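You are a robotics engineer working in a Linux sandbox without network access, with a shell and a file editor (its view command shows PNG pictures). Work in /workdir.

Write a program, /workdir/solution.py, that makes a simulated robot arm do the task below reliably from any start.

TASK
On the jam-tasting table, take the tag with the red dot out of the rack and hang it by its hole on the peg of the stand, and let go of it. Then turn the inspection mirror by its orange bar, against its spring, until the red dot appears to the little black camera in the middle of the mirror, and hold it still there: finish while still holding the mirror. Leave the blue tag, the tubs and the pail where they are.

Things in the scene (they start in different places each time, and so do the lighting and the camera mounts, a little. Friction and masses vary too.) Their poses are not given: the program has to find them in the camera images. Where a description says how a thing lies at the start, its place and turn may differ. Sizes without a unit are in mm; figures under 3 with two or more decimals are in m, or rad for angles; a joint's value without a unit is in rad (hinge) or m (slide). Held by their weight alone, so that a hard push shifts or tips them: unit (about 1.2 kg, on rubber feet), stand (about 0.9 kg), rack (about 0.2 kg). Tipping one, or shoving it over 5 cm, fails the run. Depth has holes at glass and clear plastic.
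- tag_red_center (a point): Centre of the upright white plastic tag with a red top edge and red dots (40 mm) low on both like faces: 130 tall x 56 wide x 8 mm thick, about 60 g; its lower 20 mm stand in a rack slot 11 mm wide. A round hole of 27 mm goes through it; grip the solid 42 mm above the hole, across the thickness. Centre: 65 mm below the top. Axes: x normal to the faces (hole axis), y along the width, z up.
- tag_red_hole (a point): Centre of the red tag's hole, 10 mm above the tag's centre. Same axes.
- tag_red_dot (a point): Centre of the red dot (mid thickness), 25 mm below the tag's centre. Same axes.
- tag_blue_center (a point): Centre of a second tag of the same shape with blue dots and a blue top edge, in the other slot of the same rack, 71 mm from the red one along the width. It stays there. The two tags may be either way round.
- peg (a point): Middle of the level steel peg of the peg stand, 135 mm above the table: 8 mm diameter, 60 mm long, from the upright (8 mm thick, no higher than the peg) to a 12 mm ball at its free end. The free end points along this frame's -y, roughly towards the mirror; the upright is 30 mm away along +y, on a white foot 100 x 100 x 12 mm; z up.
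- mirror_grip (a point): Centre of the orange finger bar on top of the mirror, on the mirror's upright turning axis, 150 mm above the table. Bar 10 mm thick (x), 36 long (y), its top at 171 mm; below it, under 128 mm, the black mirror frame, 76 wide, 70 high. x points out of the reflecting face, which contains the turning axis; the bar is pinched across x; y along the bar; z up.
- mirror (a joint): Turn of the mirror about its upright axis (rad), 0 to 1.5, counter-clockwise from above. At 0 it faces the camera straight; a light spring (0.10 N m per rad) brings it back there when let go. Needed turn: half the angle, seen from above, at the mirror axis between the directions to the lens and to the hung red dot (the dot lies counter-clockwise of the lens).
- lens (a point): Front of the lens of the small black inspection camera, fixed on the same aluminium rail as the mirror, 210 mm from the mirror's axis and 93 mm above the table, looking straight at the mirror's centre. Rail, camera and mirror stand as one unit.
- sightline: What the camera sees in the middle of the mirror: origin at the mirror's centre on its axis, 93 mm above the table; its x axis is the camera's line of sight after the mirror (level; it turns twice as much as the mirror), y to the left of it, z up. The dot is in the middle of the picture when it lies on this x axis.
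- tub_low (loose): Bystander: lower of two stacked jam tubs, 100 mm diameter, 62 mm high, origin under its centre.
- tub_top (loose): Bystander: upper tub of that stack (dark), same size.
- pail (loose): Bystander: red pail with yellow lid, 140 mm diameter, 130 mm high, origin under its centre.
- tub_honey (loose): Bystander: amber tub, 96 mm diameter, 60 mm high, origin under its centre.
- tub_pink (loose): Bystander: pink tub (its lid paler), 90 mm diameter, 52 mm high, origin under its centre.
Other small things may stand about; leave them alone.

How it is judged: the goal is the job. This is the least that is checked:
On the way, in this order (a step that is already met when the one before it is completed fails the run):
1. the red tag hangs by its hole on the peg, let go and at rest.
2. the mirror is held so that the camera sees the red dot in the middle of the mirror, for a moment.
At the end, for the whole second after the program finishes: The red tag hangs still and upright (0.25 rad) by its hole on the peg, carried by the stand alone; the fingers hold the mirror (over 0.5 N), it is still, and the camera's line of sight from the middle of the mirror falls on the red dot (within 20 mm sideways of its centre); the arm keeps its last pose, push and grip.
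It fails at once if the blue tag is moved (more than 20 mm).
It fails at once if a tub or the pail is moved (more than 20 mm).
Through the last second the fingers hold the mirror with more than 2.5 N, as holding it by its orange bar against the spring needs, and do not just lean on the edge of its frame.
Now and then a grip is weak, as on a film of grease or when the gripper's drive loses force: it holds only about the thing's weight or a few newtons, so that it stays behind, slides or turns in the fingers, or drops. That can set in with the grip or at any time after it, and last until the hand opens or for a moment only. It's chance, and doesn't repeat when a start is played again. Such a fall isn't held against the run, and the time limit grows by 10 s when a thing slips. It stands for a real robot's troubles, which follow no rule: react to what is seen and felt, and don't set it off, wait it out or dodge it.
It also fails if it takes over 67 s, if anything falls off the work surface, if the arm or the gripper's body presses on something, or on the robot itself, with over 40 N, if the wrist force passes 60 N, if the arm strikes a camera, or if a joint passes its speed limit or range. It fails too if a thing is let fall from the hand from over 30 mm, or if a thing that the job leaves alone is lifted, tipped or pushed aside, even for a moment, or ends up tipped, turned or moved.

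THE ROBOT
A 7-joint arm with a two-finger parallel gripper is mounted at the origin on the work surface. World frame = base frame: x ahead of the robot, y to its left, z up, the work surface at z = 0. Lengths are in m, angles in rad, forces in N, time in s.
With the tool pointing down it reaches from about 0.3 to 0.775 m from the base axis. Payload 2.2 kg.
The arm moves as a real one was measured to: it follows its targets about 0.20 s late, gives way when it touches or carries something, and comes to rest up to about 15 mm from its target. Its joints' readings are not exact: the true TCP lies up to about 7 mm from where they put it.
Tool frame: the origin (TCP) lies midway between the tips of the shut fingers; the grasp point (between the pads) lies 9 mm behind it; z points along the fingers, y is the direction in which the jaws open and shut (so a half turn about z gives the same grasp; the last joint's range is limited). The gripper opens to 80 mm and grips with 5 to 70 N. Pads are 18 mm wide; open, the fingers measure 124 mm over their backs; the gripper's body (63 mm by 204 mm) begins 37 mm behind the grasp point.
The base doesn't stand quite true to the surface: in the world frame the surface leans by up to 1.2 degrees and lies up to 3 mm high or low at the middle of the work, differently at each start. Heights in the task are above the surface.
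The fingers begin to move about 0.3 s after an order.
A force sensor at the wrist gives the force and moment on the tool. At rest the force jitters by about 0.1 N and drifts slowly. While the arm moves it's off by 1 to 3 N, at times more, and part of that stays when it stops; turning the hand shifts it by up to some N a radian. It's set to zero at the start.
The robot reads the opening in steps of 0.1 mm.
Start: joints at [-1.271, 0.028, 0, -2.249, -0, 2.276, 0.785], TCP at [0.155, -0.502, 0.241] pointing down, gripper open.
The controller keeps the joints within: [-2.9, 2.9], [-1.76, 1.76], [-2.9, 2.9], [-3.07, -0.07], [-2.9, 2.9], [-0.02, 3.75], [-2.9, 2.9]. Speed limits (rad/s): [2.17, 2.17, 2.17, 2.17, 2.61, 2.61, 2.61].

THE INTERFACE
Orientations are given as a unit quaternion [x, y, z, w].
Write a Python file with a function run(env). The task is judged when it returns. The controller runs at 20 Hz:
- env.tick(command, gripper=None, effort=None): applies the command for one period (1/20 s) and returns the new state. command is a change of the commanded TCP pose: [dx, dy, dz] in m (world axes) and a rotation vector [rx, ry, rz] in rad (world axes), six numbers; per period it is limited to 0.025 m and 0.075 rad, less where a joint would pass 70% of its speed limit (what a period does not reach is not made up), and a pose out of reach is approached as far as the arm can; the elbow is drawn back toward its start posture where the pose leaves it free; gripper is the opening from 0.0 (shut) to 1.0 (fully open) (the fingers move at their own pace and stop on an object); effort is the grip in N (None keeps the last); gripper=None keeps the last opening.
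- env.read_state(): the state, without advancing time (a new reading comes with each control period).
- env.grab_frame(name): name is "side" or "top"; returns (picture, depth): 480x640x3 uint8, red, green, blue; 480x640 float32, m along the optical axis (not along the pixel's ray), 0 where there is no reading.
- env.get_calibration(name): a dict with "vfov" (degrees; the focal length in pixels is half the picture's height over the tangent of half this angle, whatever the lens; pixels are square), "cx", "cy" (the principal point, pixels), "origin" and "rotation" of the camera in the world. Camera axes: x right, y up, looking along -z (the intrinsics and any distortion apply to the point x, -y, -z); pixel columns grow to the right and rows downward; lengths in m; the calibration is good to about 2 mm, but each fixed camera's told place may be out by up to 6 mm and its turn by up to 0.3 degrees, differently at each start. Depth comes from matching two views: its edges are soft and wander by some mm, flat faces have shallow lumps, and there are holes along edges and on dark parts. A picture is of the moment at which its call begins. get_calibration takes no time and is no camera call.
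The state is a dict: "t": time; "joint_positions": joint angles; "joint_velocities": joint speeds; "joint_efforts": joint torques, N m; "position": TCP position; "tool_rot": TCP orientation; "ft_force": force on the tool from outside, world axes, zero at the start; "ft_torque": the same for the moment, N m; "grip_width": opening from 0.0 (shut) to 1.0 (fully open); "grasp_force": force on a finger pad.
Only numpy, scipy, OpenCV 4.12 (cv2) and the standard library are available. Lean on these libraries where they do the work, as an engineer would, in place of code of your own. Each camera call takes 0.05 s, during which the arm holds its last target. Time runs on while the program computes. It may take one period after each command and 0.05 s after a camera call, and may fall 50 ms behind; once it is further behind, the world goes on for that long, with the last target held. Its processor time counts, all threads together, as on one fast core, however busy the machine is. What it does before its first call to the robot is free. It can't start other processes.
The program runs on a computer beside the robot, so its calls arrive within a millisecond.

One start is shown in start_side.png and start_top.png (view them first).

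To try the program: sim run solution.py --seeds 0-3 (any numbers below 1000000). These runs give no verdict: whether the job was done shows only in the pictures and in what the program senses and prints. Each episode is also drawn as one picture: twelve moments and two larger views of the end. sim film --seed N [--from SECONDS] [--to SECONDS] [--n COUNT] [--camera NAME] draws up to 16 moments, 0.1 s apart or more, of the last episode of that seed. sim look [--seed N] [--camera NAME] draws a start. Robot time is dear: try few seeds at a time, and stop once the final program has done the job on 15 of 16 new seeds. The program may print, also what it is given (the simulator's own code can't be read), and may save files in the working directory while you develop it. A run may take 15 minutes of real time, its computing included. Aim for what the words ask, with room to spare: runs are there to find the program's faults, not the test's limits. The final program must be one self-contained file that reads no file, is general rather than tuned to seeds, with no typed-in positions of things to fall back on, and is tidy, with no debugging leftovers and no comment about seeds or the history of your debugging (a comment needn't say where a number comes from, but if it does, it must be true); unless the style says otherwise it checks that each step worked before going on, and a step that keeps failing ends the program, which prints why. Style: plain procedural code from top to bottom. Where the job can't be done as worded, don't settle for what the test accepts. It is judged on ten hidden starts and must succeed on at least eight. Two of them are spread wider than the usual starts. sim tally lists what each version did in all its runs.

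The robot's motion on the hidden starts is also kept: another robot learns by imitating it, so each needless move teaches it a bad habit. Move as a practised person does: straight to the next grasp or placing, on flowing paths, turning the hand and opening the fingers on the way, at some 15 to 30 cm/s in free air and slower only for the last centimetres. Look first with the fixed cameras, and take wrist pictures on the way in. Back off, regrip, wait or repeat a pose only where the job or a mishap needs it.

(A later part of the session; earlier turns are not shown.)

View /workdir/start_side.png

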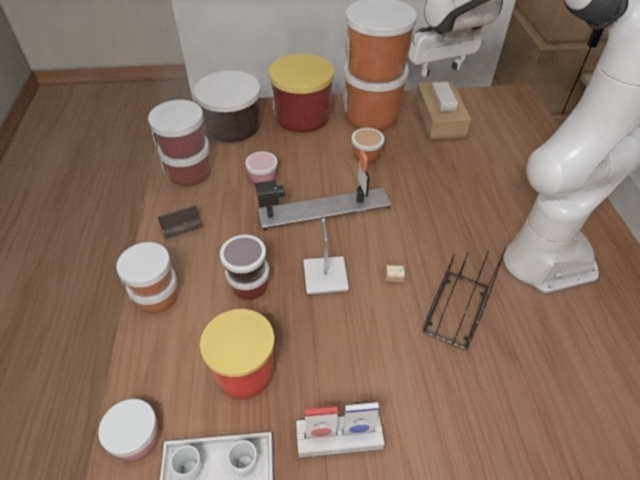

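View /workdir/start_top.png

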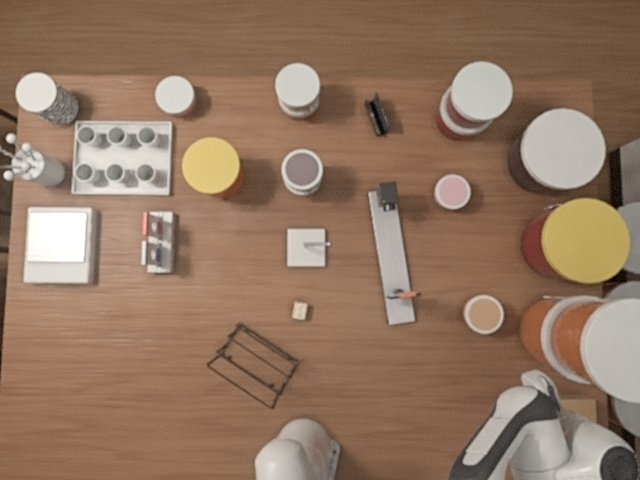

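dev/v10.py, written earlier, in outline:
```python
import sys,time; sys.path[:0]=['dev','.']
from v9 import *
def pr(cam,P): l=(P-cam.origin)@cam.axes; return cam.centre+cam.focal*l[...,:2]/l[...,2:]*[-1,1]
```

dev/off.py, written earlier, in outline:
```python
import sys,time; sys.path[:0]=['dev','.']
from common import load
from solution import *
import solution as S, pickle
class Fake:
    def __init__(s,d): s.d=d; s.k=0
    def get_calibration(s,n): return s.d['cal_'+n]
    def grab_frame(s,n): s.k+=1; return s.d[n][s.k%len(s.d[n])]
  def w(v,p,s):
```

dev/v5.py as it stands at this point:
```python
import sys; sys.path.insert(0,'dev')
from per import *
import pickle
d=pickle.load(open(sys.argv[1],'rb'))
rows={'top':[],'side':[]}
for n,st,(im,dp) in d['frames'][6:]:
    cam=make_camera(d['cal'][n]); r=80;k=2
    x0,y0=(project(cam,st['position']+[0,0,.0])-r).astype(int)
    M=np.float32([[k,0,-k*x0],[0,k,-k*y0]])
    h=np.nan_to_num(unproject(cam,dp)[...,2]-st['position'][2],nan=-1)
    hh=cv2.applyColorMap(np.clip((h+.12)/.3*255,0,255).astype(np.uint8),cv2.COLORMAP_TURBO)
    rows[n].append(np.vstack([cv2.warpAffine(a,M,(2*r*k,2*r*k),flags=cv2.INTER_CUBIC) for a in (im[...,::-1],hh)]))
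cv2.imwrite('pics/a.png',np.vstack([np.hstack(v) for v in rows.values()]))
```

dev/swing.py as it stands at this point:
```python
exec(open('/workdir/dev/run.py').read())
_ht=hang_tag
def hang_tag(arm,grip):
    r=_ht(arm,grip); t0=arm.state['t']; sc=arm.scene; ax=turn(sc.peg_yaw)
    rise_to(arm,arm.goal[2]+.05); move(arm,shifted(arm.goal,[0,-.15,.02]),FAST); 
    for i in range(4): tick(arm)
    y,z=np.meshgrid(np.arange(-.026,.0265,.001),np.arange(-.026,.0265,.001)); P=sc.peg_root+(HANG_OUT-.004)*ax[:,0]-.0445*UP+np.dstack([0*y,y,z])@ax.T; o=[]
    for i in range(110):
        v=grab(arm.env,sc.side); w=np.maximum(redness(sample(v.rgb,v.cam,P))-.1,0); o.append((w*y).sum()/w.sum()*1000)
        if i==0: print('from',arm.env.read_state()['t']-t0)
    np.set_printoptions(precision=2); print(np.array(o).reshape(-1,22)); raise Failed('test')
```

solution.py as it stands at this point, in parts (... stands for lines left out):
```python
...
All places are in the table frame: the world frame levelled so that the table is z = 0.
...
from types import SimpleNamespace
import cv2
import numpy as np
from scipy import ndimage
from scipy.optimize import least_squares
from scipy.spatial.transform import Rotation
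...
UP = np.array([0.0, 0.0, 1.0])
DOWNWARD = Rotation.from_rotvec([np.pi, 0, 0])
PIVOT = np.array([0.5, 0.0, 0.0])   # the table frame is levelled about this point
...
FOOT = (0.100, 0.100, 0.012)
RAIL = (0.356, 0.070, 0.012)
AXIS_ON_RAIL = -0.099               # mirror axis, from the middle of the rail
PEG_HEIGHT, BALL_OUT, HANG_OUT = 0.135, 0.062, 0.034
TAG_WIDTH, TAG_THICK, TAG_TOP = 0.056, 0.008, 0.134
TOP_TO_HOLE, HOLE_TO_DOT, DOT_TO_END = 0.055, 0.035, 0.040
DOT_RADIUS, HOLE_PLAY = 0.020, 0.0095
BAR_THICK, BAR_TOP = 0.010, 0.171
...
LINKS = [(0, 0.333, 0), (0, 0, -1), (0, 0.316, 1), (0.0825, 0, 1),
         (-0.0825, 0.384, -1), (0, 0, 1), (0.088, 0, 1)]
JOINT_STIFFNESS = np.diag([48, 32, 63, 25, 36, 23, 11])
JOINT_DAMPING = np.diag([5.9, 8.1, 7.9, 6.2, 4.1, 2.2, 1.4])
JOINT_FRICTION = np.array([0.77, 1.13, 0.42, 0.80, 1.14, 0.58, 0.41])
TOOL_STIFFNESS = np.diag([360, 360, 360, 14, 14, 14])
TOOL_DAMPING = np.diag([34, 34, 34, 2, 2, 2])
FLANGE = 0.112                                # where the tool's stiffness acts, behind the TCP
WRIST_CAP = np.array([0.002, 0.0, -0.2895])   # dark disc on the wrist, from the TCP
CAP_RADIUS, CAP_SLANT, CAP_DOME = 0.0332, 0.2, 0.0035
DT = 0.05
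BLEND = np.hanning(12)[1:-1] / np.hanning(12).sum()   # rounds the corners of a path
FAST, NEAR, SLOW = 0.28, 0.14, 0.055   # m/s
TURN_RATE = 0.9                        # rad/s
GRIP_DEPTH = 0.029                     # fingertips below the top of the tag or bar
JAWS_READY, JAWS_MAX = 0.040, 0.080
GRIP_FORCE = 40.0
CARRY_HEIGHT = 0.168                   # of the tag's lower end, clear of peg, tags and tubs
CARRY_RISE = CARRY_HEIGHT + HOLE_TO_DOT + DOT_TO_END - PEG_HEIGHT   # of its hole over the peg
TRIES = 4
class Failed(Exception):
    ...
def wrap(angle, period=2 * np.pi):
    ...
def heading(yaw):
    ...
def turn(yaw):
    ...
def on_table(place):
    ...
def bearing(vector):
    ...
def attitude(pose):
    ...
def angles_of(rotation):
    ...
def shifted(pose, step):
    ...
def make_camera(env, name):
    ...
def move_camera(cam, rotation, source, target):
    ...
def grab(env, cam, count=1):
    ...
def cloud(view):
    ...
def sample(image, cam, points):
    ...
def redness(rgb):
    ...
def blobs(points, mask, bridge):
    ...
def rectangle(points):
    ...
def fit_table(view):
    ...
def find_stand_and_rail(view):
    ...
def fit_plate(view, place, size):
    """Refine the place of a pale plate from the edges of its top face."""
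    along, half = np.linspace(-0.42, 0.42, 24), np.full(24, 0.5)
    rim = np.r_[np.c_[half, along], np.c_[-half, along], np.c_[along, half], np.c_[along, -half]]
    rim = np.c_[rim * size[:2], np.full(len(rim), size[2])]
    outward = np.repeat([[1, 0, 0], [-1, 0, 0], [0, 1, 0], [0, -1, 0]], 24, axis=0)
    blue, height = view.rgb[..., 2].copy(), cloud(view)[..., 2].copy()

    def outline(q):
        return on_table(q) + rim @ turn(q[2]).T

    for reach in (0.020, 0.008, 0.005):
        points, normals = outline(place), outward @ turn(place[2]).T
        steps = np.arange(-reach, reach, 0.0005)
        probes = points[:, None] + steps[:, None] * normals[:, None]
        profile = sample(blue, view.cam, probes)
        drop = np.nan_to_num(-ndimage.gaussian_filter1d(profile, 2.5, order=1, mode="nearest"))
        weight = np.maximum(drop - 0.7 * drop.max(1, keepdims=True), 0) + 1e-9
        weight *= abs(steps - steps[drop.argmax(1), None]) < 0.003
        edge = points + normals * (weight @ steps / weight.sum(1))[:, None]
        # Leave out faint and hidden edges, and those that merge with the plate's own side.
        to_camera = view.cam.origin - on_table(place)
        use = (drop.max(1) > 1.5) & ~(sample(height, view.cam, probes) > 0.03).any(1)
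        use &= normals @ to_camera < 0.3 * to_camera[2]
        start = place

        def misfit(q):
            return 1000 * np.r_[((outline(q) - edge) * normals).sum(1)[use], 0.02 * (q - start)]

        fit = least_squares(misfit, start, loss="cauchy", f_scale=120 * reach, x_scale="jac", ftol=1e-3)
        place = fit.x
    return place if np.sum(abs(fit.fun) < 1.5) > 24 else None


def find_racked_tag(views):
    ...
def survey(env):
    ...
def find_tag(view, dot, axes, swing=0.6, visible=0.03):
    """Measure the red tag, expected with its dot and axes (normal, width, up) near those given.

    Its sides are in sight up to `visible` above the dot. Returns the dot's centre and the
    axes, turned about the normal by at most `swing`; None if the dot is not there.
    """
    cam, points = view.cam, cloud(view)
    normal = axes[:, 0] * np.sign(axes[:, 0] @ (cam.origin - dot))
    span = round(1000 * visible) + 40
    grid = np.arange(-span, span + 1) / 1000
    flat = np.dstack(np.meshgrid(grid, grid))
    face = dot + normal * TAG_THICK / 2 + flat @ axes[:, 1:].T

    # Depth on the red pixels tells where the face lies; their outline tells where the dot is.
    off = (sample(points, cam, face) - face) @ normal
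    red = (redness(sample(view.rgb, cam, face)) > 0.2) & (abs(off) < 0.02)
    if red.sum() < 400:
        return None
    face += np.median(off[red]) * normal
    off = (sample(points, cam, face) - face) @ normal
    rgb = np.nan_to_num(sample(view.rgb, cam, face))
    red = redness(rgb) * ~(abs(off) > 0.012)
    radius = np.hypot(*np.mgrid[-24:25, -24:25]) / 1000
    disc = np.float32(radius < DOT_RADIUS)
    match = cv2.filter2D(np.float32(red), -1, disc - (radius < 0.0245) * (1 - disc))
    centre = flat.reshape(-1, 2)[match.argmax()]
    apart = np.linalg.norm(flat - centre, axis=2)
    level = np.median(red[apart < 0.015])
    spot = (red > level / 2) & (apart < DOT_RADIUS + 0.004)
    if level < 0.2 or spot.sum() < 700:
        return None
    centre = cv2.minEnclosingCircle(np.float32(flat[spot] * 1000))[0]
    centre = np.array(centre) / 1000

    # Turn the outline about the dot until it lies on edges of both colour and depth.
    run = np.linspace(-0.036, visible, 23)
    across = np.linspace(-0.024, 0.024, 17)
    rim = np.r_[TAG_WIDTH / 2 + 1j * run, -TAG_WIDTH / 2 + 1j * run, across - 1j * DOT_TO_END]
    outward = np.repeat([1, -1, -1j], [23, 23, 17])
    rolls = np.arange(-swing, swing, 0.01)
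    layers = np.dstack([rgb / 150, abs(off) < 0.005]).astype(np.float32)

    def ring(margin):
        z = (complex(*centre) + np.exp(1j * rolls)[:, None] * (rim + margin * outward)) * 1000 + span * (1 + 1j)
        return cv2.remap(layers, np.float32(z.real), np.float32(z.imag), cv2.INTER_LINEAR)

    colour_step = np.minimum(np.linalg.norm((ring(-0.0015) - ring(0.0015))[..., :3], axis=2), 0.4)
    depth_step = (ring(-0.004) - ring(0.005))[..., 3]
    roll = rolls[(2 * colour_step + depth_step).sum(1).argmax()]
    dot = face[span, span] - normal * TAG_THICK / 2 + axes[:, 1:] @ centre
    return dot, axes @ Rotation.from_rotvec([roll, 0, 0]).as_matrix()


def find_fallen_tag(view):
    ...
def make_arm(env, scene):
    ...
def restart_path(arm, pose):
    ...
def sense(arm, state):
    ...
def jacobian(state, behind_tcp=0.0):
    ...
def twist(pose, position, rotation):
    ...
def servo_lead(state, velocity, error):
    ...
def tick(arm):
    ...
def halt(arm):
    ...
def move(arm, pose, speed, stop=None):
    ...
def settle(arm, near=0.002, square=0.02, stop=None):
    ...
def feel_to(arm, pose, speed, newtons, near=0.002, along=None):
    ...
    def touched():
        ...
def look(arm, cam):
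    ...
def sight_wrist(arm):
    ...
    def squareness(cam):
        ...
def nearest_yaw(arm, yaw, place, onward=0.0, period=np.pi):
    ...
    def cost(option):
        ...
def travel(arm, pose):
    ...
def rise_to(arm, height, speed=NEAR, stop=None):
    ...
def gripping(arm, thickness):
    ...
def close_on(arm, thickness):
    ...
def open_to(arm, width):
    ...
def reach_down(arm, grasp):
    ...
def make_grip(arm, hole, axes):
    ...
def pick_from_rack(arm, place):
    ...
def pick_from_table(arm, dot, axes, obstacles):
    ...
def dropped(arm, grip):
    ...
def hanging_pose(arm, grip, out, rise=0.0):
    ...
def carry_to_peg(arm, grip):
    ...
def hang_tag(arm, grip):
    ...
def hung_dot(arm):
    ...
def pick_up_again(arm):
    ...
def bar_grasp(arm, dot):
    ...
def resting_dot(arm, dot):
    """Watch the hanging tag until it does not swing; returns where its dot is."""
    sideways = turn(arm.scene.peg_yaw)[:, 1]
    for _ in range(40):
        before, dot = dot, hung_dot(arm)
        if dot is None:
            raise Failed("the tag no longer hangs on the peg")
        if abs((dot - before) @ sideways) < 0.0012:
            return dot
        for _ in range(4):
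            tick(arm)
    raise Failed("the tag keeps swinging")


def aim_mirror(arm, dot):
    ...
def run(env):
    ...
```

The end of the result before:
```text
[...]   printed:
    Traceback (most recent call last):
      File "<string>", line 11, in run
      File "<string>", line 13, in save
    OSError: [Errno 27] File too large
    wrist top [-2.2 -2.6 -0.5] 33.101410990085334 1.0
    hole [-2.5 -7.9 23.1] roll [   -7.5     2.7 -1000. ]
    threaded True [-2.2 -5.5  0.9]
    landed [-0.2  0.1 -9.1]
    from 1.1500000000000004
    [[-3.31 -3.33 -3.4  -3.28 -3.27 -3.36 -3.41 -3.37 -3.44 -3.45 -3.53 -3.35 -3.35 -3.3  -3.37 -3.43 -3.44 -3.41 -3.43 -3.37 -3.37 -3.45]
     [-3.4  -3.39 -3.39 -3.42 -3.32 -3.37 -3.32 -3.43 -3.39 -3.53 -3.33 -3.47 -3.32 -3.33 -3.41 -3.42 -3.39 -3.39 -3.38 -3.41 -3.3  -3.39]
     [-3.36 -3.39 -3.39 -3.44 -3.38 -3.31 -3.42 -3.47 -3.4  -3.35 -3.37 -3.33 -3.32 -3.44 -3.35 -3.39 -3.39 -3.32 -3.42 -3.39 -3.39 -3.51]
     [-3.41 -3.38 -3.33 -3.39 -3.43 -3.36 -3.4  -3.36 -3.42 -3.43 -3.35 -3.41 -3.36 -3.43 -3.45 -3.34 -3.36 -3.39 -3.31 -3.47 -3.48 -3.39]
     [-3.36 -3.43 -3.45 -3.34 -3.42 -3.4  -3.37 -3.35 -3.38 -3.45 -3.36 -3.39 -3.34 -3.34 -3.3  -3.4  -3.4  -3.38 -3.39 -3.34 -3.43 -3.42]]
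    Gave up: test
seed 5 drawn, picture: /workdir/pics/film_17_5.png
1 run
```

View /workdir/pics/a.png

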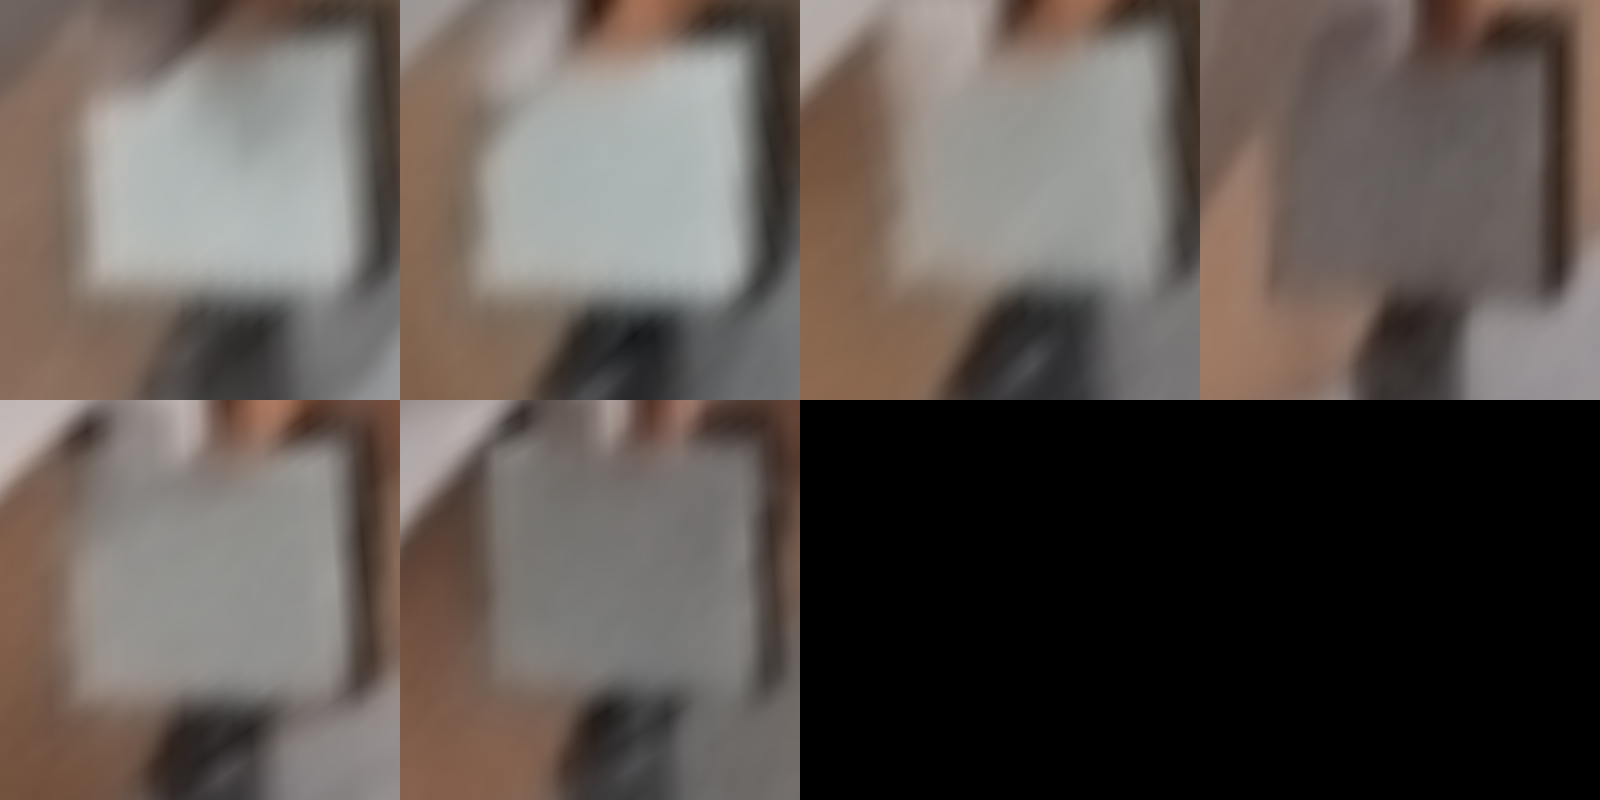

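```bash
cd /workdir; rm -f $(find logs -size +60M); ls -la logs; python3 - <<'E'
s=open('/workdir/solution.py').read()
a=s.index("    # Turn the outline about the dot"); b=s.index("    dot = face[span, span]")
s=s[:a]+'''    # Turn the outline about the dot until its sides and lower end run along edges in the view.
    run, across = np.linspace(-0.036, visible, 30), np.linspace(-0.024, 0.024, 30)
    rim = np.array([TAG_WIDTH / 2 + 1j * run, -TAG_WIDTH / 2 + 1j * run, across - 1j * DOT_TO_END])
    outward = np.array([[1], [-1], [-1j]])
    rolls = np.arange(-swing, swing, 0.01)
    layers = np.float32(np.dstack([rgb / 150, abs(off) < 0.005]))

    def ring(margin):
        z = np.outer(np.exp(1j * rolls), rim + margin * outward)
        z = 1000 * (z + complex(*centre)) + span * (1 + 1j)
        values = cv2.remap(layers, np.float32(z.real), np.float32(z.imag), cv2.INTER_LINEAR)
        return values.reshape(len(rolls), 3, -1, 4)

    rings = np.array([ring(margin) for margin in np.arange(-0.004, 0.0045, 0.001)])
    colour = np.linalg.norm((rings[2:] - rings[:-2])[..., :3], axis=4)
    colour = np.minimum(colour, 0.3).sum(3).max(0).sum(1)
    depth = (ring(-0.005) - ring(0.007))[..., 3].sum((1, 2))
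    roll = rolls[(4 * colour + 0.3 * depth).argmax()]
'''+s[b:]
s=s.replace("sideways) < 0.0012","sideways) < 0.003")
open('/workdir/solution.py','w').write(s)
E
cat > dev/v13.py <<'E'
import sys,time; sys.path[:0]=['dev','.']
from v10 import *
O=[]
for fn in sys.argv[1:]:
  try: d,e,sc=loadrun(fn)
  except Exception: continue
  T=np.array([n[0] for n in d['notes']])
  def armat(f):
    e.read_state=lambda:f[1]; arm=make_arm(e,sc); arm.eye=d['notes'][min(np.searchsorted(T,f[1]['t']),len(T)-1)][4]; sense(arm,f[1]); return arm
  F=[f for f in d['frames'][4:] if f[0]=='side' and f[1]['t']>6]
  v=view_of(e,sc,F[0]); arm=armat(F[0]); axes = arm.rotation.apply([[0, 1, 0], [1, 0, 0], [0, 0, -1]]).T; t=time.process_time(); s=find_tag(v,arm.position-.061*axes[:,2],axes); t=time.process_time()-t
  O.append(draw(v,s)); g=make_grip(arm,s[0]+.035*s[1][:,2],s[1]); out=[]
  for f in ([f for f in F[1:] if f[1]['grip_width']<.2][0],F[-1]):
    v=view_of(e,sc,f); arm=armat(f); R=arm.rotation.as_matrix(); sx=np.sign(R[:,0]@(v.cam.origin-arm.position))
    y,z=np.meshgrid(np.r_[np.arange(-.08,-.04,.001),np.arange(.04,.08,.001)],np.arange(-.06,-.035,.0002))
    im=sample(v.rgb,v.cam,arm.position+np.dstack([0*y+sx*.016,y,z])@R.T); c=im[...,2]-.5*im[...,0]; dz=-ndimage.gaussian_filter1d(c,4,axis=0,order=1,mode='nearest'); w=np.maximum(dz-.6*dz.max(0),0)+1e-9; zb=(w*z).sum(0)/w.sum(0)
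    fit=least_squares(lambda p:(p[0]*y[0]+p[1]-zb)*1000,[0,np.median(zb)],loss='cauchy',f_scale=.4); ray=(v.cam.origin-arm.position)@R
    out.append((fit.x[0]*ray[0]/ray[2]*1000,np.median(abs(fit.fun))))
  print(fn,'%.3f'%t,g.hole*1000,g.axes[0,2]*1000,'hand edge as yaw (mrad, scatter)',np.array(out).ravel())
while len(O)%6: O.append(O[0]*0)
cv2.imwrite('pics/a.png',np.vstack([np.hstack(O[i:i+6]) for i in range(0,len(O),6)]))
E
python3 dev/v13.py logs/run_*.pkl
```

```text
total 197192
drwxr-xr-x 2 agent agent     4096 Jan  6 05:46 .
drwxr-xr-x 6 agent agent     4096 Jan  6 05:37 ..
-rw-r--r-- 1 agent agent 39025214 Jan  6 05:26 exp1_390222.pkl
-rw-r--r-- 1 agent agent 39045469 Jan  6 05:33 run_390222.pkl
-rw-r--r-- 1 agent agent 28263863 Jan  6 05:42 run_404390.pkl
-rw-r--r-- 1 agent agent 39017873 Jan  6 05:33 run_412095.pkl
-rw-r--r-- 1 agent agent 28271273 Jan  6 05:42 run_421143.pkl
-rw-r--r-- 1 agent agent 28277118 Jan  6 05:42 run_426128.pkl
logs/run_390222.pkl 0.049 [ 0.7 -5.3 21.3] 9.999833334166125 hand edge as yaw (mrad, scatter) [ -4.7   0.2 -54.1   3.5]
logs/run_404390.pkl 0.047 [-1.1 -5.8 21.1] -39.989334186634764 hand edge as yaw (mrad, scatter) [15.   0.1 26.6  0.3]
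logs/run_412095.pkl 0.046 [-2.5 -2.7 22.6] -5.571739154884605e-13 hand edge as yaw (mrad, scatter) [15.1  0.3 20.4  0.3]
logs/run_421143.pkl 0.035 [ 0.2 -5.4 23.1] 9.999833334166112 hand edge as yaw (mrad, scatter) [16.9  2.1  1.5  2.2]
logs/run_426128.pkl 0.045 [-1.5 -6.8 24.4] 19.998666693332535 hand edge as yaw (mrad, scatter) [ 3.2  0.4 15.7  0.5]
```

```bash
cd /workdir; cat > dev/stop.py <<'E'
exec(open('/workdir/dev/run.py').read())
_rd=resting_dot
def resting_dot(arm,dot):
    r=_rd(arm,dot); h=arm.goal; sc=arm.scene
    def yaw(): return wrap(bearing(arm.rotation.apply([0,1,0]))-sc.rail_yaw,np.pi)*1000
    move(arm,h+[0,0,0,.05,0,0],NEAR); settle(arm,square=.005); [tick(arm) for i in range(5)]
    T0=np.mean([r_[3]['ft_torque'][2] for r_ in arm.env.rec[-5:]]); o=[]
    for i in range(50):
        arm.goal=arm.goal-[0,0,0,.002,0,0]; tick(arm); o.append((round(yaw()),round((arm.state['ft_torque'][2]-T0)*100)))
        if o[-1][1]>25: break
    print('STOP',o[-14:]); move(arm,h,NEAR)
    return r
E
sim run dev/stop.py --seeds 10-15
```

```text
seed 10: ran (23.2 s)
  peaks (forces smoothed over 0.04 s; joint_speed as a share of its limit): {'wrist_N': 7.9, 'joint_speed': 0.46}
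  printed:
    wrist top [-0.7  0.5  2. ] 33.160653738815796 0.875
    hole [ 1.  -7.3 24.1] roll [ -10.1    3.1 -999.9]
    threaded True [ 1.1 -7.4  0.1]
    landed [  0.3  -0.4 -10.1]
    hung 14.0 [1.  0.7 1.2]
    wrist top [-1.8  2.8 -1.4] 33.25763954462362 0.9583333333333334
    hung 16.0 [-0.4  2.5  2.5]
    STOP [(18, 2), (16, 1), (14, 1), (12, 1), (9, 2), (7, 1), (5, 4), (3, 9), (2, 11), (1, 14), (0, 17), (-1, 21), (-2, 25), (-3, 28)]
    end [ 1.   0.1  0.1  0.6 -1.9  0.8] 9.691428571428572 40.19653558731079 [ 1.7 -2.5  0.3] 1.0094184291943282
    The tag hangs on the peg and the mirror is held on its dot.
    /workdir/logs/run_459319.pkl
seed 11: ran (16.0 s)
  peaks (forces smoothed over 0.04 s; joint_speed as a share of its limit): {'wrist_N': 4.06, 'joint_speed': 0.46}
  printed:
    wrist top [-2.3 -3.6  3.9] 33.2491982867427 1.0
    hole [-3.2 -4.7 24.8] roll [ -11.     2.4 -999.9]
    threaded True [-1.1 -6.6 -0.2]
    landed [  0.1  -0.4 -11.6]
    hung 13.65 None
    hung 13.65 None
    hung 13.65 None
    hung 14.15 None
    hung 14.15 None
    hung 14.15 None
    Gave up: the red tag is lost from sight
    /workdir/logs/run_402195.pkl
seed 12: ran (24.7 s)
  peaks (forces smoothed over 0.04 s; joint_speed as a share of its limit): {'wrist_N': 9.08, 'joint_speed': 0.39}
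  printed:
    wrist side [-2.7  0.3  1.1] 33.98858203978573 0.7916666666666666
    hole [-0.4 -4.5 22. ] roll [ -20.4    1.6 -999.8]
    threaded True [-1.8 -5.9  0.6]
    landed [-0.   0.4 -8.6]
    hung 15.0 [-2.1 -2.3  4.8]
    wrist top [-2.9  1.1 -1.1] 33.40886866701581 1.0
    hung 17.0 [-0.8 -2.9  3. ]
    STOP [(24, 1), (22, 3), (19, 1), (17, 1), (15, 3), (13, 1), (11, 3), (9, 6), (7, 10), (6, 12), (5, 16), (4, 18), (3, 23), (1, 26)]
    end [ 1.1  0.4  0.1 -1.2 -1.8  3.1] 9.691428571428572 40.0012993812561 [-6.5 -0.8  3.8] 0.7861953401696289
    The tag hangs on the peg and the mirror is held on its dot.
    /workdir/logs/run_408180.pkl
seed 13: ran (23.8 s)
  peaks (forces smoothed over 0.04 s; joint_speed as a share of its limit): {'wrist_N': 11.59, 'joint_speed': 0.38}
  printed:
    wrist top [-1.  -0.5  2.2] 33.24307723910978 0.9791666666666666
    hole [-1.1 -4.8 21.5] roll [ -11.2    1.9 -999.9]
    threaded True [-2.4 -7.5 -0. ]
    landed [-0.5 -0.6 -8.4]
    hung 13.75 [ 2.  -0.5  1.4]
    wrist top [-2.1  0.3  2.7] 33.48096665113103 1.0
    hung 15.75 [ 2.3 -0.7  0.7]
    STOP [(20, 3), (18, 3), (16, 2), (13, 3), (11, 2), (9, 3), (7, 4), (6, 9), (4, 12), (3, 16), (2, 18), (1, 21), (0, 23), (-2, 26)]
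    end [ 0.9  0.2  0.   1.  -0.6  0. ] 9.691428571428572 39.91196393966675 [-4.1 -3.4  2.1] 0.8686311666513062
    The tag hangs on the peg and the mirror is held on its dot.
    /workdir/logs/run_454227.pkl
seed 14: ran (1.7 s)
  peaks (forces smoothed over 0.04 s; joint_speed as a share of its limit): {'wrist_N': 0.09, 'joint_speed': 0.0}
  printed:
    Gave up: the edges of the stand or the rail cannot be made out
    /workdir/logs/run_424635.pkl
seed 15: ran (26.25 s)
  peaks (forces smoothed over 0.04 s; joint_speed as a share of its limit): {'wrist_N': 11.15, 'joint_speed': 0.46}
  printed:
    wrist top [-1.8 -0.6  0.9] 33.41117073724667 1.0
    hole [-3.  -5.2 26.5] roll [   -1.5     3.4 -1000. ]
    threaded True [-0.7 -5.9 -0.3]
    landed [ -0.3   0.7 -12.4]
    hung 14.85 [-0.7 -6.  -0.5]
    wrist top [-3.3  3.  -0.4] 33.44183537618891 1.0
    hung 16.85 [-1.  -2.9 -0.3]
    hung 17.1 [-1.  -7.   0.1]
    hung 17.35 [-1. -7.  0.]
    STOP [(20, 2), (18, 1), (16, 2), (13, 1), (11, 0), (9, 4), (8, 5), (6, 11), (5, 11), (4, 16), (3, 19), (1, 21), (0, 25), (-1, 28)]
    end [ 0.  -0.1  0.   1.7  0.8 -1.2] 9.691428571428572 39.7581285238266 [-8.1 -4.5  0.3] 0.6047206185302567
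    The tag hangs on the peg and the mirror is held on its dot.
    /workdir/logs/run_408013.pkl
seed 10 drawn, picture: /workdir/pics/film_23_10.png
seed 11 drawn, picture: /workdir/pics/film_23_11.png
seed 12 drawn, picture: /workdir/pics/film_23_12.png
seed 13 drawn, picture: /workdir/pics/film_23_13.png
seed 15 drawn, picture: /workdir/pics/film_23_15.png
6 run
```

```bash
cd /workdir; cat > dev/v14.py <<'E'
import sys,time; sys.path[:0]=['dev','.']
from v10 import *
for fn in sys.argv[1:]:
  try: d,e,sc=loadrun(fn)
  except Exception as x: print(fn,x); continue
  S_=[r[3] for r in d['rec']]; k=[i for i,s in enumerate(S_) if s['t']>13 and s['grasp_force']>30 and s['grip_width']*80>9 and s['grip_width']*80<11]
  if not k: continue
  k=k[0]; T0=np.mean([s['ft_torque'][2] for s in S_[k-8:k-3]]); o=[]
  for s in S_[k+1:k+4]:
    y=wrap(bearing((sc.slope.inv()*Rotation.from_quat(s['tool_rot'])).apply([0,1,0]))-sc.rail_yaw,np.pi)*1000; T=s['ft_torque'][2]-T0; o.append((y,T*100,y+T/.027))
  print(fn,np.array(o).ravel(),'q7 %.1f'%S_[k]['joint_positions'][6])
d=pickle.load(open('logs/run_424635.pkl','rb')); a=np.hstack([d['frames'][0][2][0],d['frames'][2][2][0]])
d=pickle.load(open('logs/run_402195.pkl','rb')); b=np.hstack([d['frames'][-3][2][0],d['frames'][-1][2][0]])
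cv2.imwrite('pics/a.png',cv2.resize(np.vstack([a,b])[...,::-1],None,fx=1.5,fy=1.5,interpolation=cv2.INTER_CUBIC))
E
python3 dev/v14.py logs/run_*.pkl
```

View /workdir/pics/a.png

```text
logs/run_390222.pkl [5.4 6.8 7.9 5.2 7.5 8.  5.2 7.8 8.1] q7 -1.2
logs/run_404390.pkl [ 1.9 19.9  9.3  2.  20.1  9.5  2.  19.9  9.4] q7 1.9
logs/run_408013.pkl [-0.2 27.   9.9 -0.2 26.9  9.8 -0.1 26.4  9.7] q7 -0.8
logs/run_408180.pkl [ 3.  18.1  9.7  3.5 15.5  9.2  4.8 14.  10. ] q7 2.2
logs/run_412095.pkl [ 2.2 12.3  6.8  2.4 10.9  6.5  2.5 11.7  6.8] q7 2.0
logs/run_421143.pkl [-0.1 20.9  7.7 -0.  22.2  8.2  1.2 16.9  7.5] q7 -0.8
logs/run_424635.pkl the edges of the stand or the rail cannot be made out
logs/run_426128.pkl [-0.1 18.4  6.7 -0.5 18.2  6.3 -0.3 19.3  6.8] q7 1.6
logs/run_454227.pkl [ 1.4 20.8  9.1  1.6 18.7  8.6  3.1 14.6  8.5] q7 2.3
logs/run_459319.pkl [ 0.7 16.8  7.   0.9 15.3  6.6  1.6 14.1  6.9] q7 -1.1
```

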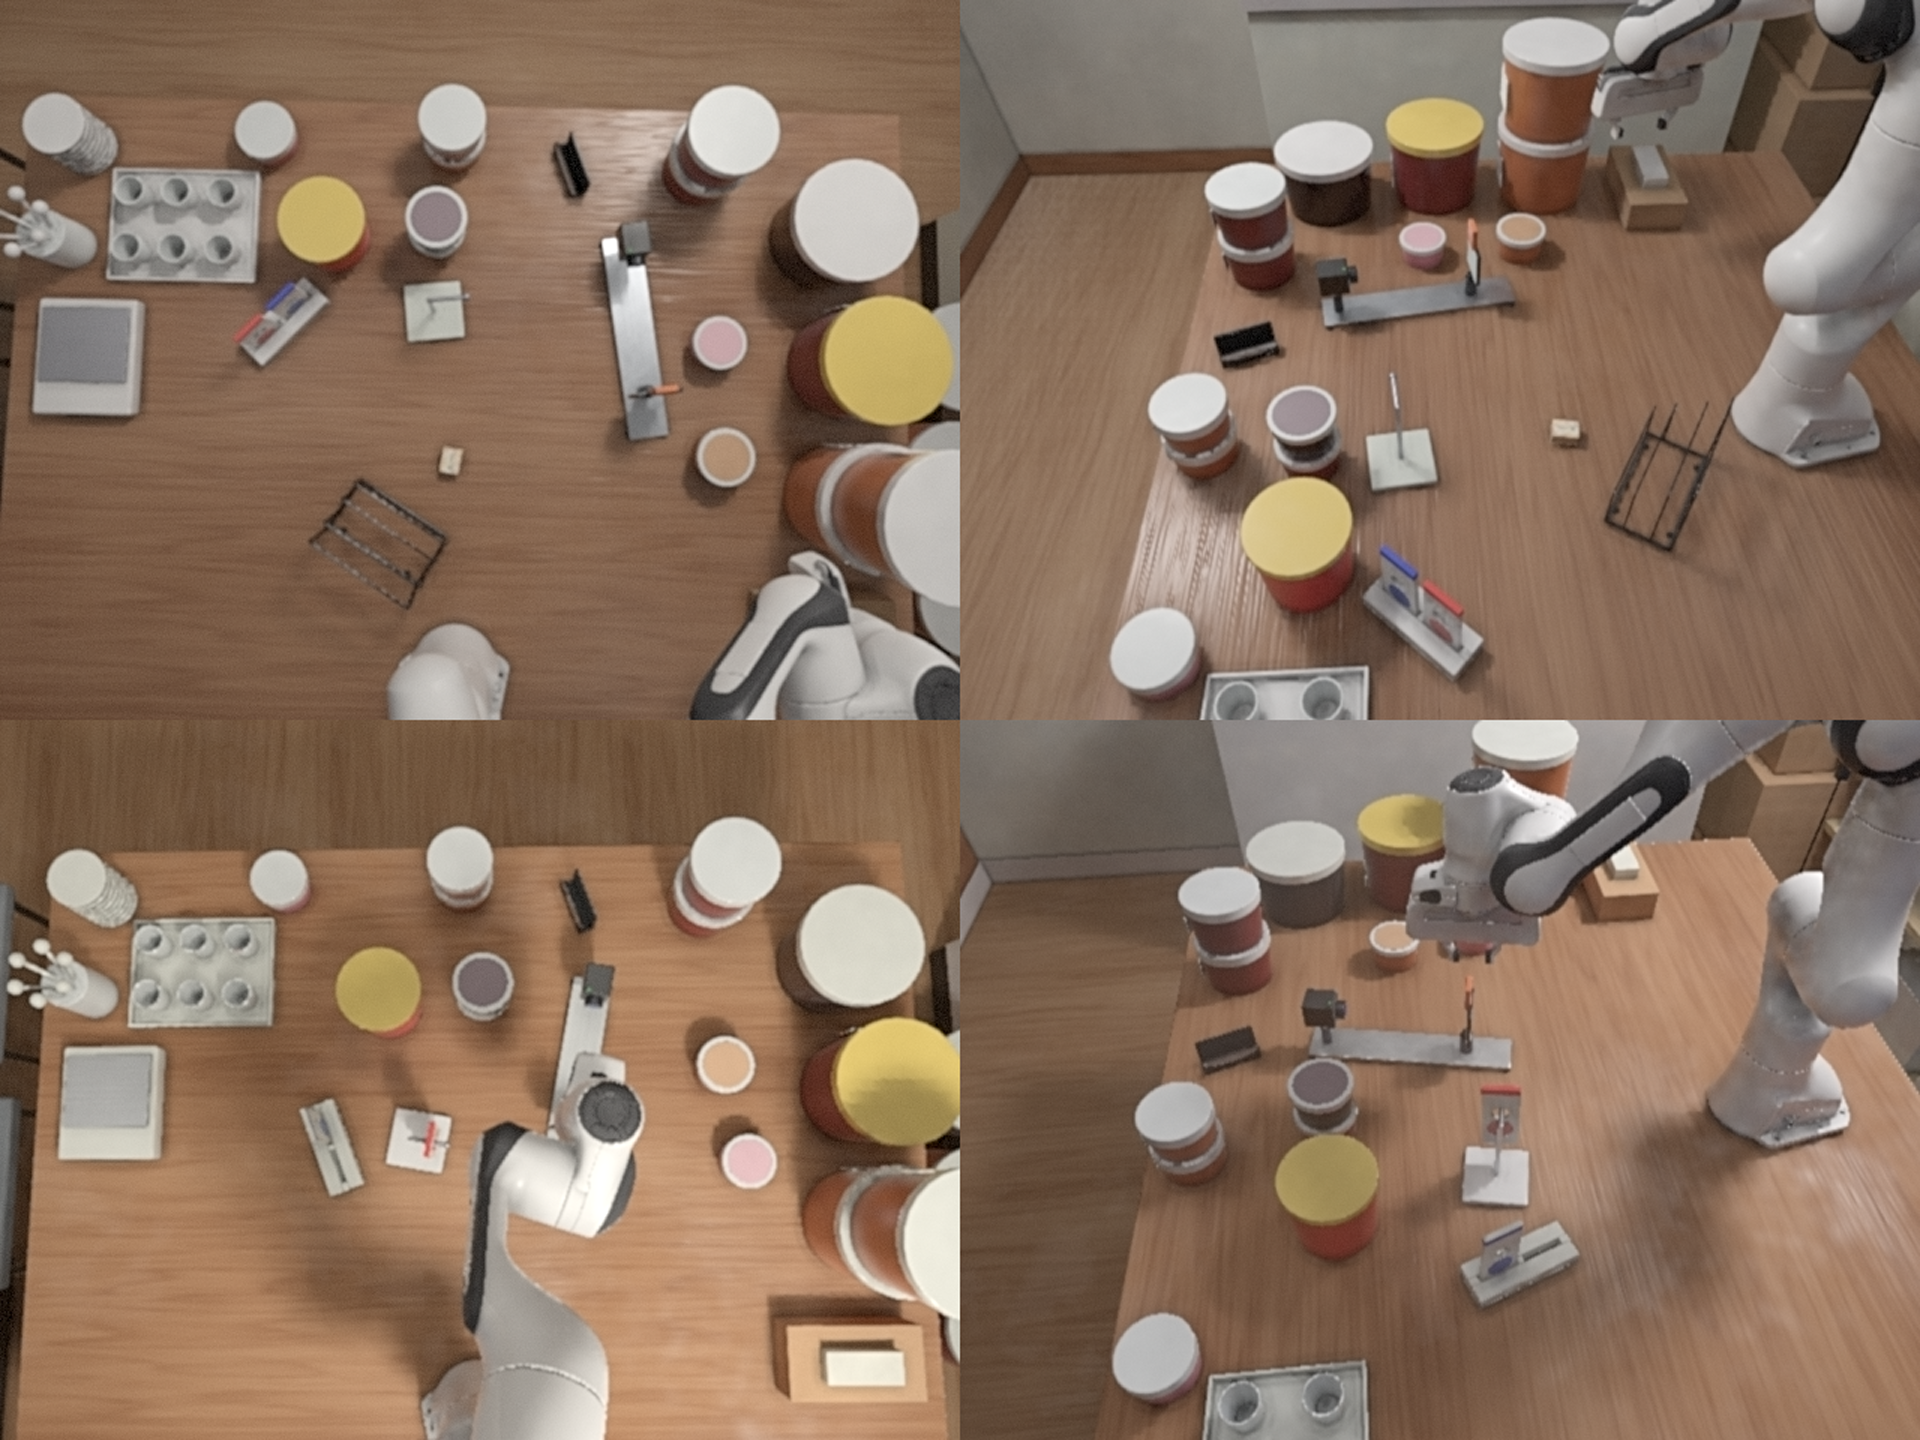

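```bash
cd /workdir; cat > dev/scenes.py <<'E'
import sys,time,glob; sys.path[:0]=['dev','.']
from off import *
def scenes():
  for i,d in enumerate(load()): yield 'cap%d'%i,d
  for fn in sorted(glob.glob('logs/run_*.pkl')):
    d=pickle.load(open(fn,'rb')); yield fn[9:15],{'cal_top':d['cal']['top'],'cal_side':d['cal']['side'],'top':[f[2] for f in d['frames'][:2]],'side':[f[2] for f in d['frames'][2:4]]}
if __name__=='__main__':
  fp=S.fit_plate; R=[]
  def w(v,p,s):
    r=fp(v,p,s); R.append(np.full(3,np.nan) if r is None else r); R0.append(p); return r
  S.fit_plate=w
  for n,d in scenes():
    R=[];R0=[]
    try: sc=survey(Fake(d)); x=sc.tag*1000
    except Failed as e: x=e
    R=np.array(R); tw=wrap(bearing(R[3]-R[1])-bearing(R[2]-R[0]))
    print(n,'side-top foot',(R[1]-R[0])*1000,'rail',(R[3]-R[2])*1000,'tw %.1f'%(tw*1000),'dlen %.1f'%(1000*(np.hypot(*(R[3]-R[1])[:2])-np.hypot(*(R[2]-R[0])[:2]))),'rough',(R[2]-R0[2])*1000,x)
E
python3 dev/scenes.py; cp solution.py /tmp/s.py
for k in 0.3 0.6; do echo k=$k; sed "s/blue, height = view.rgb\[..., 2\].copy()/blue, height = view.rgb[..., 2] - $k * view.rgb[..., 0]/; s/drop.max(1) > 1.5/drop.max(1) > 0.8/" /tmp/s.py > solution.py; python3 dev/scenes.py; done; cp /tmp/s.py solution.py
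```

```text
cap0 side-top foot [-7.6  0.6  0.9] rail [-4.6 -1.6  6.2] tw 4.6 dlen 2.6 rough [ 3.9 -0.2  2.4] [451.5 438.2  90.9]
cap1 side-top foot [2.9 6.  2.9] rail [4.5 5.4 5.7] tw 4.3 dlen 0.0 rough [-0.8  0.9 -0.2] [ 528.6  248.5 2469.5]
cap2 side-top foot [ 5.  -9.4 -1.5] rail [  4.9 -10.2   9.6] tw 0.1 dlen 0.8 rough [-0.2  0.6 -5.6] [395.1 359.5 372.9]
cap3 side-top foot [3.9 1.  7.1] rail [ 6.5 -0.1  8.5] tw 5.7 dlen 2.4 rough [-0.7  0.4  4. ] [567.5 212.5 141.6]
cap4 side-top foot [ 0.   4.9 -2.4] rail [ 1.7  4.6 -8. ] tw 6.6 dlen -0.3 rough [1.5 0.7 0.1] [ 582.8  273.8 3047.7]
cap5 side-top foot [1.6 0.9 6.4] rail [ 3.1  0.6 10. ] tw 10.0 dlen -0.1 rough [ 3.8  0.3 -1.7] [ 495.4  274.8 2472.6]
cap6 side-top foot [ 3.7  3.4 -9. ] rail [ 1.8  2.5 -7. ] tw -2.8 dlen 2.0 rough [1.5 0.5 1. ] [498.1 376.1 348.9]
cap7 side-top foot [ 3.6  3.2 -3.4] rail [ 3.   1.1 -3.6] tw 0.1 dlen 2.2 rough [3.1 0.7 0.8] [ 405.4  332.9 3106.5]
390222 side-top foot [ 3.6  3.3 -2.7] rail [ 3.1  1.2 -4.9] tw 0.2 dlen 2.2 rough [ 2.5  1.  -2.3] [ 405.4  333.  3105. ]
402195 side-top foot [12.4  2.9 -2.6] rail [14.6  3.2  1.8] tw 7.2 dlen 0.5 rough [-0.8  0.7 -1.8] [405.9 239.6 397.5]
404390 side-top foot [ 0.   5.  -2.4] rail [ 1.7  4.7 -8.3] tw 6.5 dlen -0.3 rough [ 0.3  0.8 -2.1] [ 582.8  273.8 3045. ]
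408013 side-top foot [-2.7  1.4 -0.9] rail [-2.5  0.2 -4.3] tw 1.4 dlen 1.1 rough [ 2.2 -0.1 -0.6] [357.2 414.4 390.5]
408180 side-top foot [ 0.8 -2.9  6.4] rail [ 1.8 -7.9 -1.2] tw -3.6 dlen 5.0 rough [1.3 0.7 2.8] [484.2 457.1 242.7]
412095 side-top foot [3.  6.1 2.8] rail [4.5 5.1 2.4] tw 4.4 dlen 0.3 rough [0.5 0.7 0.7] [ 528.6  248.4 2469.3]
421143 side-top foot [3.9 1.  6.6] rail [ 6.6 -0.3  5.3] tw 5.8 dlen 2.5 rough [-1.   0.6  2.4] [567.6 212.5 140.7]
424635 side-top foot [ 6.  -5.6  2.2] rail [nan nan nan] tw nan dlen nan rough [nan nan nan] the edges of the stand or the rail cannot be made out
426128 side-top foot [ 4.9 -9.4 -1.6] rail [ 5.  -9.9  7.6] tw 0.2 dlen 0.5 rough [1.6 0.6 0.4] [395.2 359.5 369. ]
454227 side-top foot [-8.3 -2.6 -0.8] rail [-7.5 -2.9 -0.3] tw 3.4 dlen 0.7 rough [ 2.4  0.1 -5.2] [555.6 311.1 210.6]
459319 side-top foot [-0.5  8.9  4.5] rail [ 1.7 10.6  6. ] tw 8.7 dlen -0.2 rough [0.2 1.  5.3] [ 485.9  333.2 3080.7]
k=0.3
cap0 side-top foot [-7.5  0.5  1. ] rail [-4.6 -1.6  5.6] tw 4.5 dlen 2.6 rough [ 3.9 -0.2  2.4] [451.5 438.2  91.1]
cap1 side-top foot [2.9 6.  3. ] rail [4.6 5.3 4.4] tw 4.6 dlen -0.0 rough [-0.9  0.9 -0.1] [ 528.6  248.5 2469.2]
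cap2 side-top foot [ 5.  -9.4 -2.1] rail [  5.  -10.3   7. ] tw 0.1 dlen 0.9 rough [-0.3  0.6 -5.6] [395.1 359.5 370.4]
cap3 side-top foot [3.9 1.  7. ] rail [ 6.5 -0.2  8.4] tw 5.8 dlen 2.4 rough [-0.8  0.4  4.1] [567.5 212.5 141.4]
cap4 side-top foot [ 0.   4.9 -2.2] rail [ 1.8  4.5 -7.7] tw 6.9 dlen -0.4 rough [ 1.4  0.7 -0.3] [ 582.8  273.8 3047.8]
cap5 side-top foot [1.5 0.9 6.7] rail [3.2 0.6 9.8] tw 10.1 dlen -0.2 rough [ 3.8  0.3 -1.5] [ 495.4  274.8 2472.9]
cap6 side-top foot [ 3.7  3.3 -8.7] rail [ 1.8  2.4 -7.6] tw -2.8 dlen 2.0 rough [1.5 0.5 0.7] [498.  376.1 349. ]
cap7 side-top foot [ 3.6  3.2 -3.5] rail [ 3.   1.1 -2.5] tw 0.1 dlen 2.2 rough [3.  0.7 0.8] [ 405.4  332.8 3108.7]
390222 side-top foot [ 3.7  3.3 -2.8] rail [ 3.1  1.1 -5.7] tw 0.1 dlen 2.2 rough [ 2.4  1.  -2.5] [ 405.5  333.1 3105.3]
402195 side-top foot [12.3  2.9 -2.9] rail [14.6  3.2  3.5] tw 7.3 dlen 0.5 rough [-0.8  0.7 -2.1] [406.  239.7 398.2]
404390 side-top foot [ 0.   5.  -2.5] rail [ 0.3  4.6 -8.7] tw 1.6 dlen 0.2 rough [ 0.3  0.8 -2.3] [ 582.8  273.8 3044.5]
408013 side-top foot [-2.7  1.3 -0.9] rail [-2.5  0.2 -4. ] tw 1.3 dlen 1.1 rough [ 2.1 -0.1 -0.5] [357.1 414.4 390. ]
408180 side-top foot [ 0.7 -3.   6.4] rail [ 1.9 -7.8 -1. ] tw -3.1 dlen 4.9 rough [1.3 0.7 2.8] [484.2 457.1 243. ]
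412095 side-top foot [3.  6.  3.1] rail [4.7 5.2 2.1] tw 4.7 dlen 0.1 rough [0.4 0.7 1.1] [ 528.7  248.4 2470.2]
421143 side-top foot [3.9 0.9 6.6] rail [ 6.6 -0.3  5.7] tw 5.9 dlen 2.6 rough [-1.   0.6  2.2] [567.6 212.5 140.9]
424635 side-top foot [ 6.  -5.7  2.6] rail [nan nan nan] tw nan dlen nan rough [nan nan nan] the edges of the stand or the rail cannot be made out
426128 side-top foot [ 5.  -9.4 -2.3] rail [ 4.9 -9.6 -7.9] tw -0.1 dlen 0.2 rough [1.5 0.6 0.5] [395.3 359.5 367.4]
454227 side-top foot [-8.3 -2.7 -0.6] rail [-7.5 -2.9 -0.4] tw 3.5 dlen 0.7 rough [ 2.3  0.1 -5.1] [555.6 311.1 210.3]
459319 side-top foot [-0.5  8.9  4.5] rail [ 1.6 10.5  6.9] tw 8.2 dlen -0.2 rough [0.2 1.  5.5] [ 486.   333.2 3081.5]
k=0.6
cap0 side-top foot [-7.5  0.4  1.1] rail [-4.7 -1.8  5.8] tw 4.4 dlen 2.5 rough [ 3.7 -0.1  2.4] [451.6 438.2  92.8]
cap1 side-top foot [2.9 5.8 3.4] rail [4.8 4.9 2.3] tw 5.3 dlen 0.2 rough [-1.   1.2  2.7] [ 528.6  248.5 2468.4]
cap2 side-top foot [ 5.1 -9.5 -3.4] rail [  5.2 -10.5   7.1] tw 0.5 dlen 1.0 rough [-0.4  0.6 -5.5] [395.  359.4 372.5]
cap3 side-top foot [3.9 0.9 6.9] rail [ 6.6 -0.2  8.1] tw 6.2 dlen 2.4 rough [-0.8  0.4  4.1] [567.6 212.5 142.1]
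cap4 side-top foot [-0.   4.7 -2.4] rail [ 0.4  4.4 -8.2] tw 1.8 dlen 0.2 rough [ 1.3  0.7 -0.6] [ 582.8  273.8 3046.1]
cap5 side-top foot [1.5 0.8 6.8] rail [3.2 0.5 9.5] tw 10.3 dlen -0.2 rough [ 3.7  0.3 -1.4] [ 495.3  274.9 2472.2]
cap6 side-top foot [ 3.7  3.3 -8.9] rail [ 1.7  2.3 -7.4] tw -2.9 dlen 2.0 rough [1.4 0.6 0.3] [498.  376.1 348.6]
cap7 side-top foot [ 3.6  3.1 -5.3] rail [ 3.   0.8 -2.6] tw 0.1 dlen 2.3 rough [2.9 0.7 1.1] [ 405.5  332.8 3110.4]
390222 side-top foot [ 3.8  3.2 -1.8] rail [ 3.2  1.  -4.3] tw 0.1 dlen 2.3 rough [ 2.3  1.1 -2.4] [ 405.4  333.  3105. ]
402195 side-top foot [12.3  2.8 -3. ] rail [14.6  3.   2.5] tw 7.4 dlen 0.6 rough [-0.9  0.7 -1.9] [406.  239.7 396.9]
404390 side-top foot [-0.   4.8 -2.5] rail [ 0.3  4.5 -7.9] tw 1.7 dlen 0.2 rough [ 0.2  0.8 -2.5] [ 582.8  273.8 3045. ]
408013 side-top foot [-2.7  1.2 -0.2] rail [-2.5  0.1 -4.4] tw 1.3 dlen 1.1 rough [ 2.  -0.  -0.2] [357.2 414.5 389.6]
408180 side-top foot [ 0.7 -3.1  6.5] rail [ 2.1 -7.6 -1.8] tw -1.5 dlen 4.7 rough [1.2 0.9 2.8] [484.2 457.1 243.8]
412095 side-top foot [3.  5.8 3.1] rail [4.7 4.8 1. ] tw 4.9 dlen 0.3 rough [0.3 0.8 2.2] [ 528.7  248.4 2470.1]
421143 side-top foot [3.8 0.9 6.3] rail [ 6.6 -0.3  5.9] tw 6.1 dlen 2.6 rough [-1.1  0.6  2.2] [567.5 212.5 140.1]
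424635 side-top foot [ 6.1 -5.8  3.3] rail [nan nan nan] tw nan dlen nan rough [nan nan nan] the edges of the stand or the rail cannot be made out
426128 side-top foot [ 5.1 -9.5 -4.2] rail [  5.3 -10.5   6.9] tw 0.8 dlen 0.9 rough [1.4 0.6 0.6] [395.2 359.4 370.1]
454227 side-top foot [-8.4 -2.8 -0.6] rail [-7.5 -2.9 -0.1] tw 3.8 dlen 0.6 rough [ 2.2  0.  -5.1] [555.6 311.1 210.4]
459319 side-top foot [-0.5  8.8  4.2] rail [ 1.6 10.3  6.7] tw 7.8 dlen -0.1 rough [0.1 1.1 5.7] [ 486.   333.2 3082. ]
```

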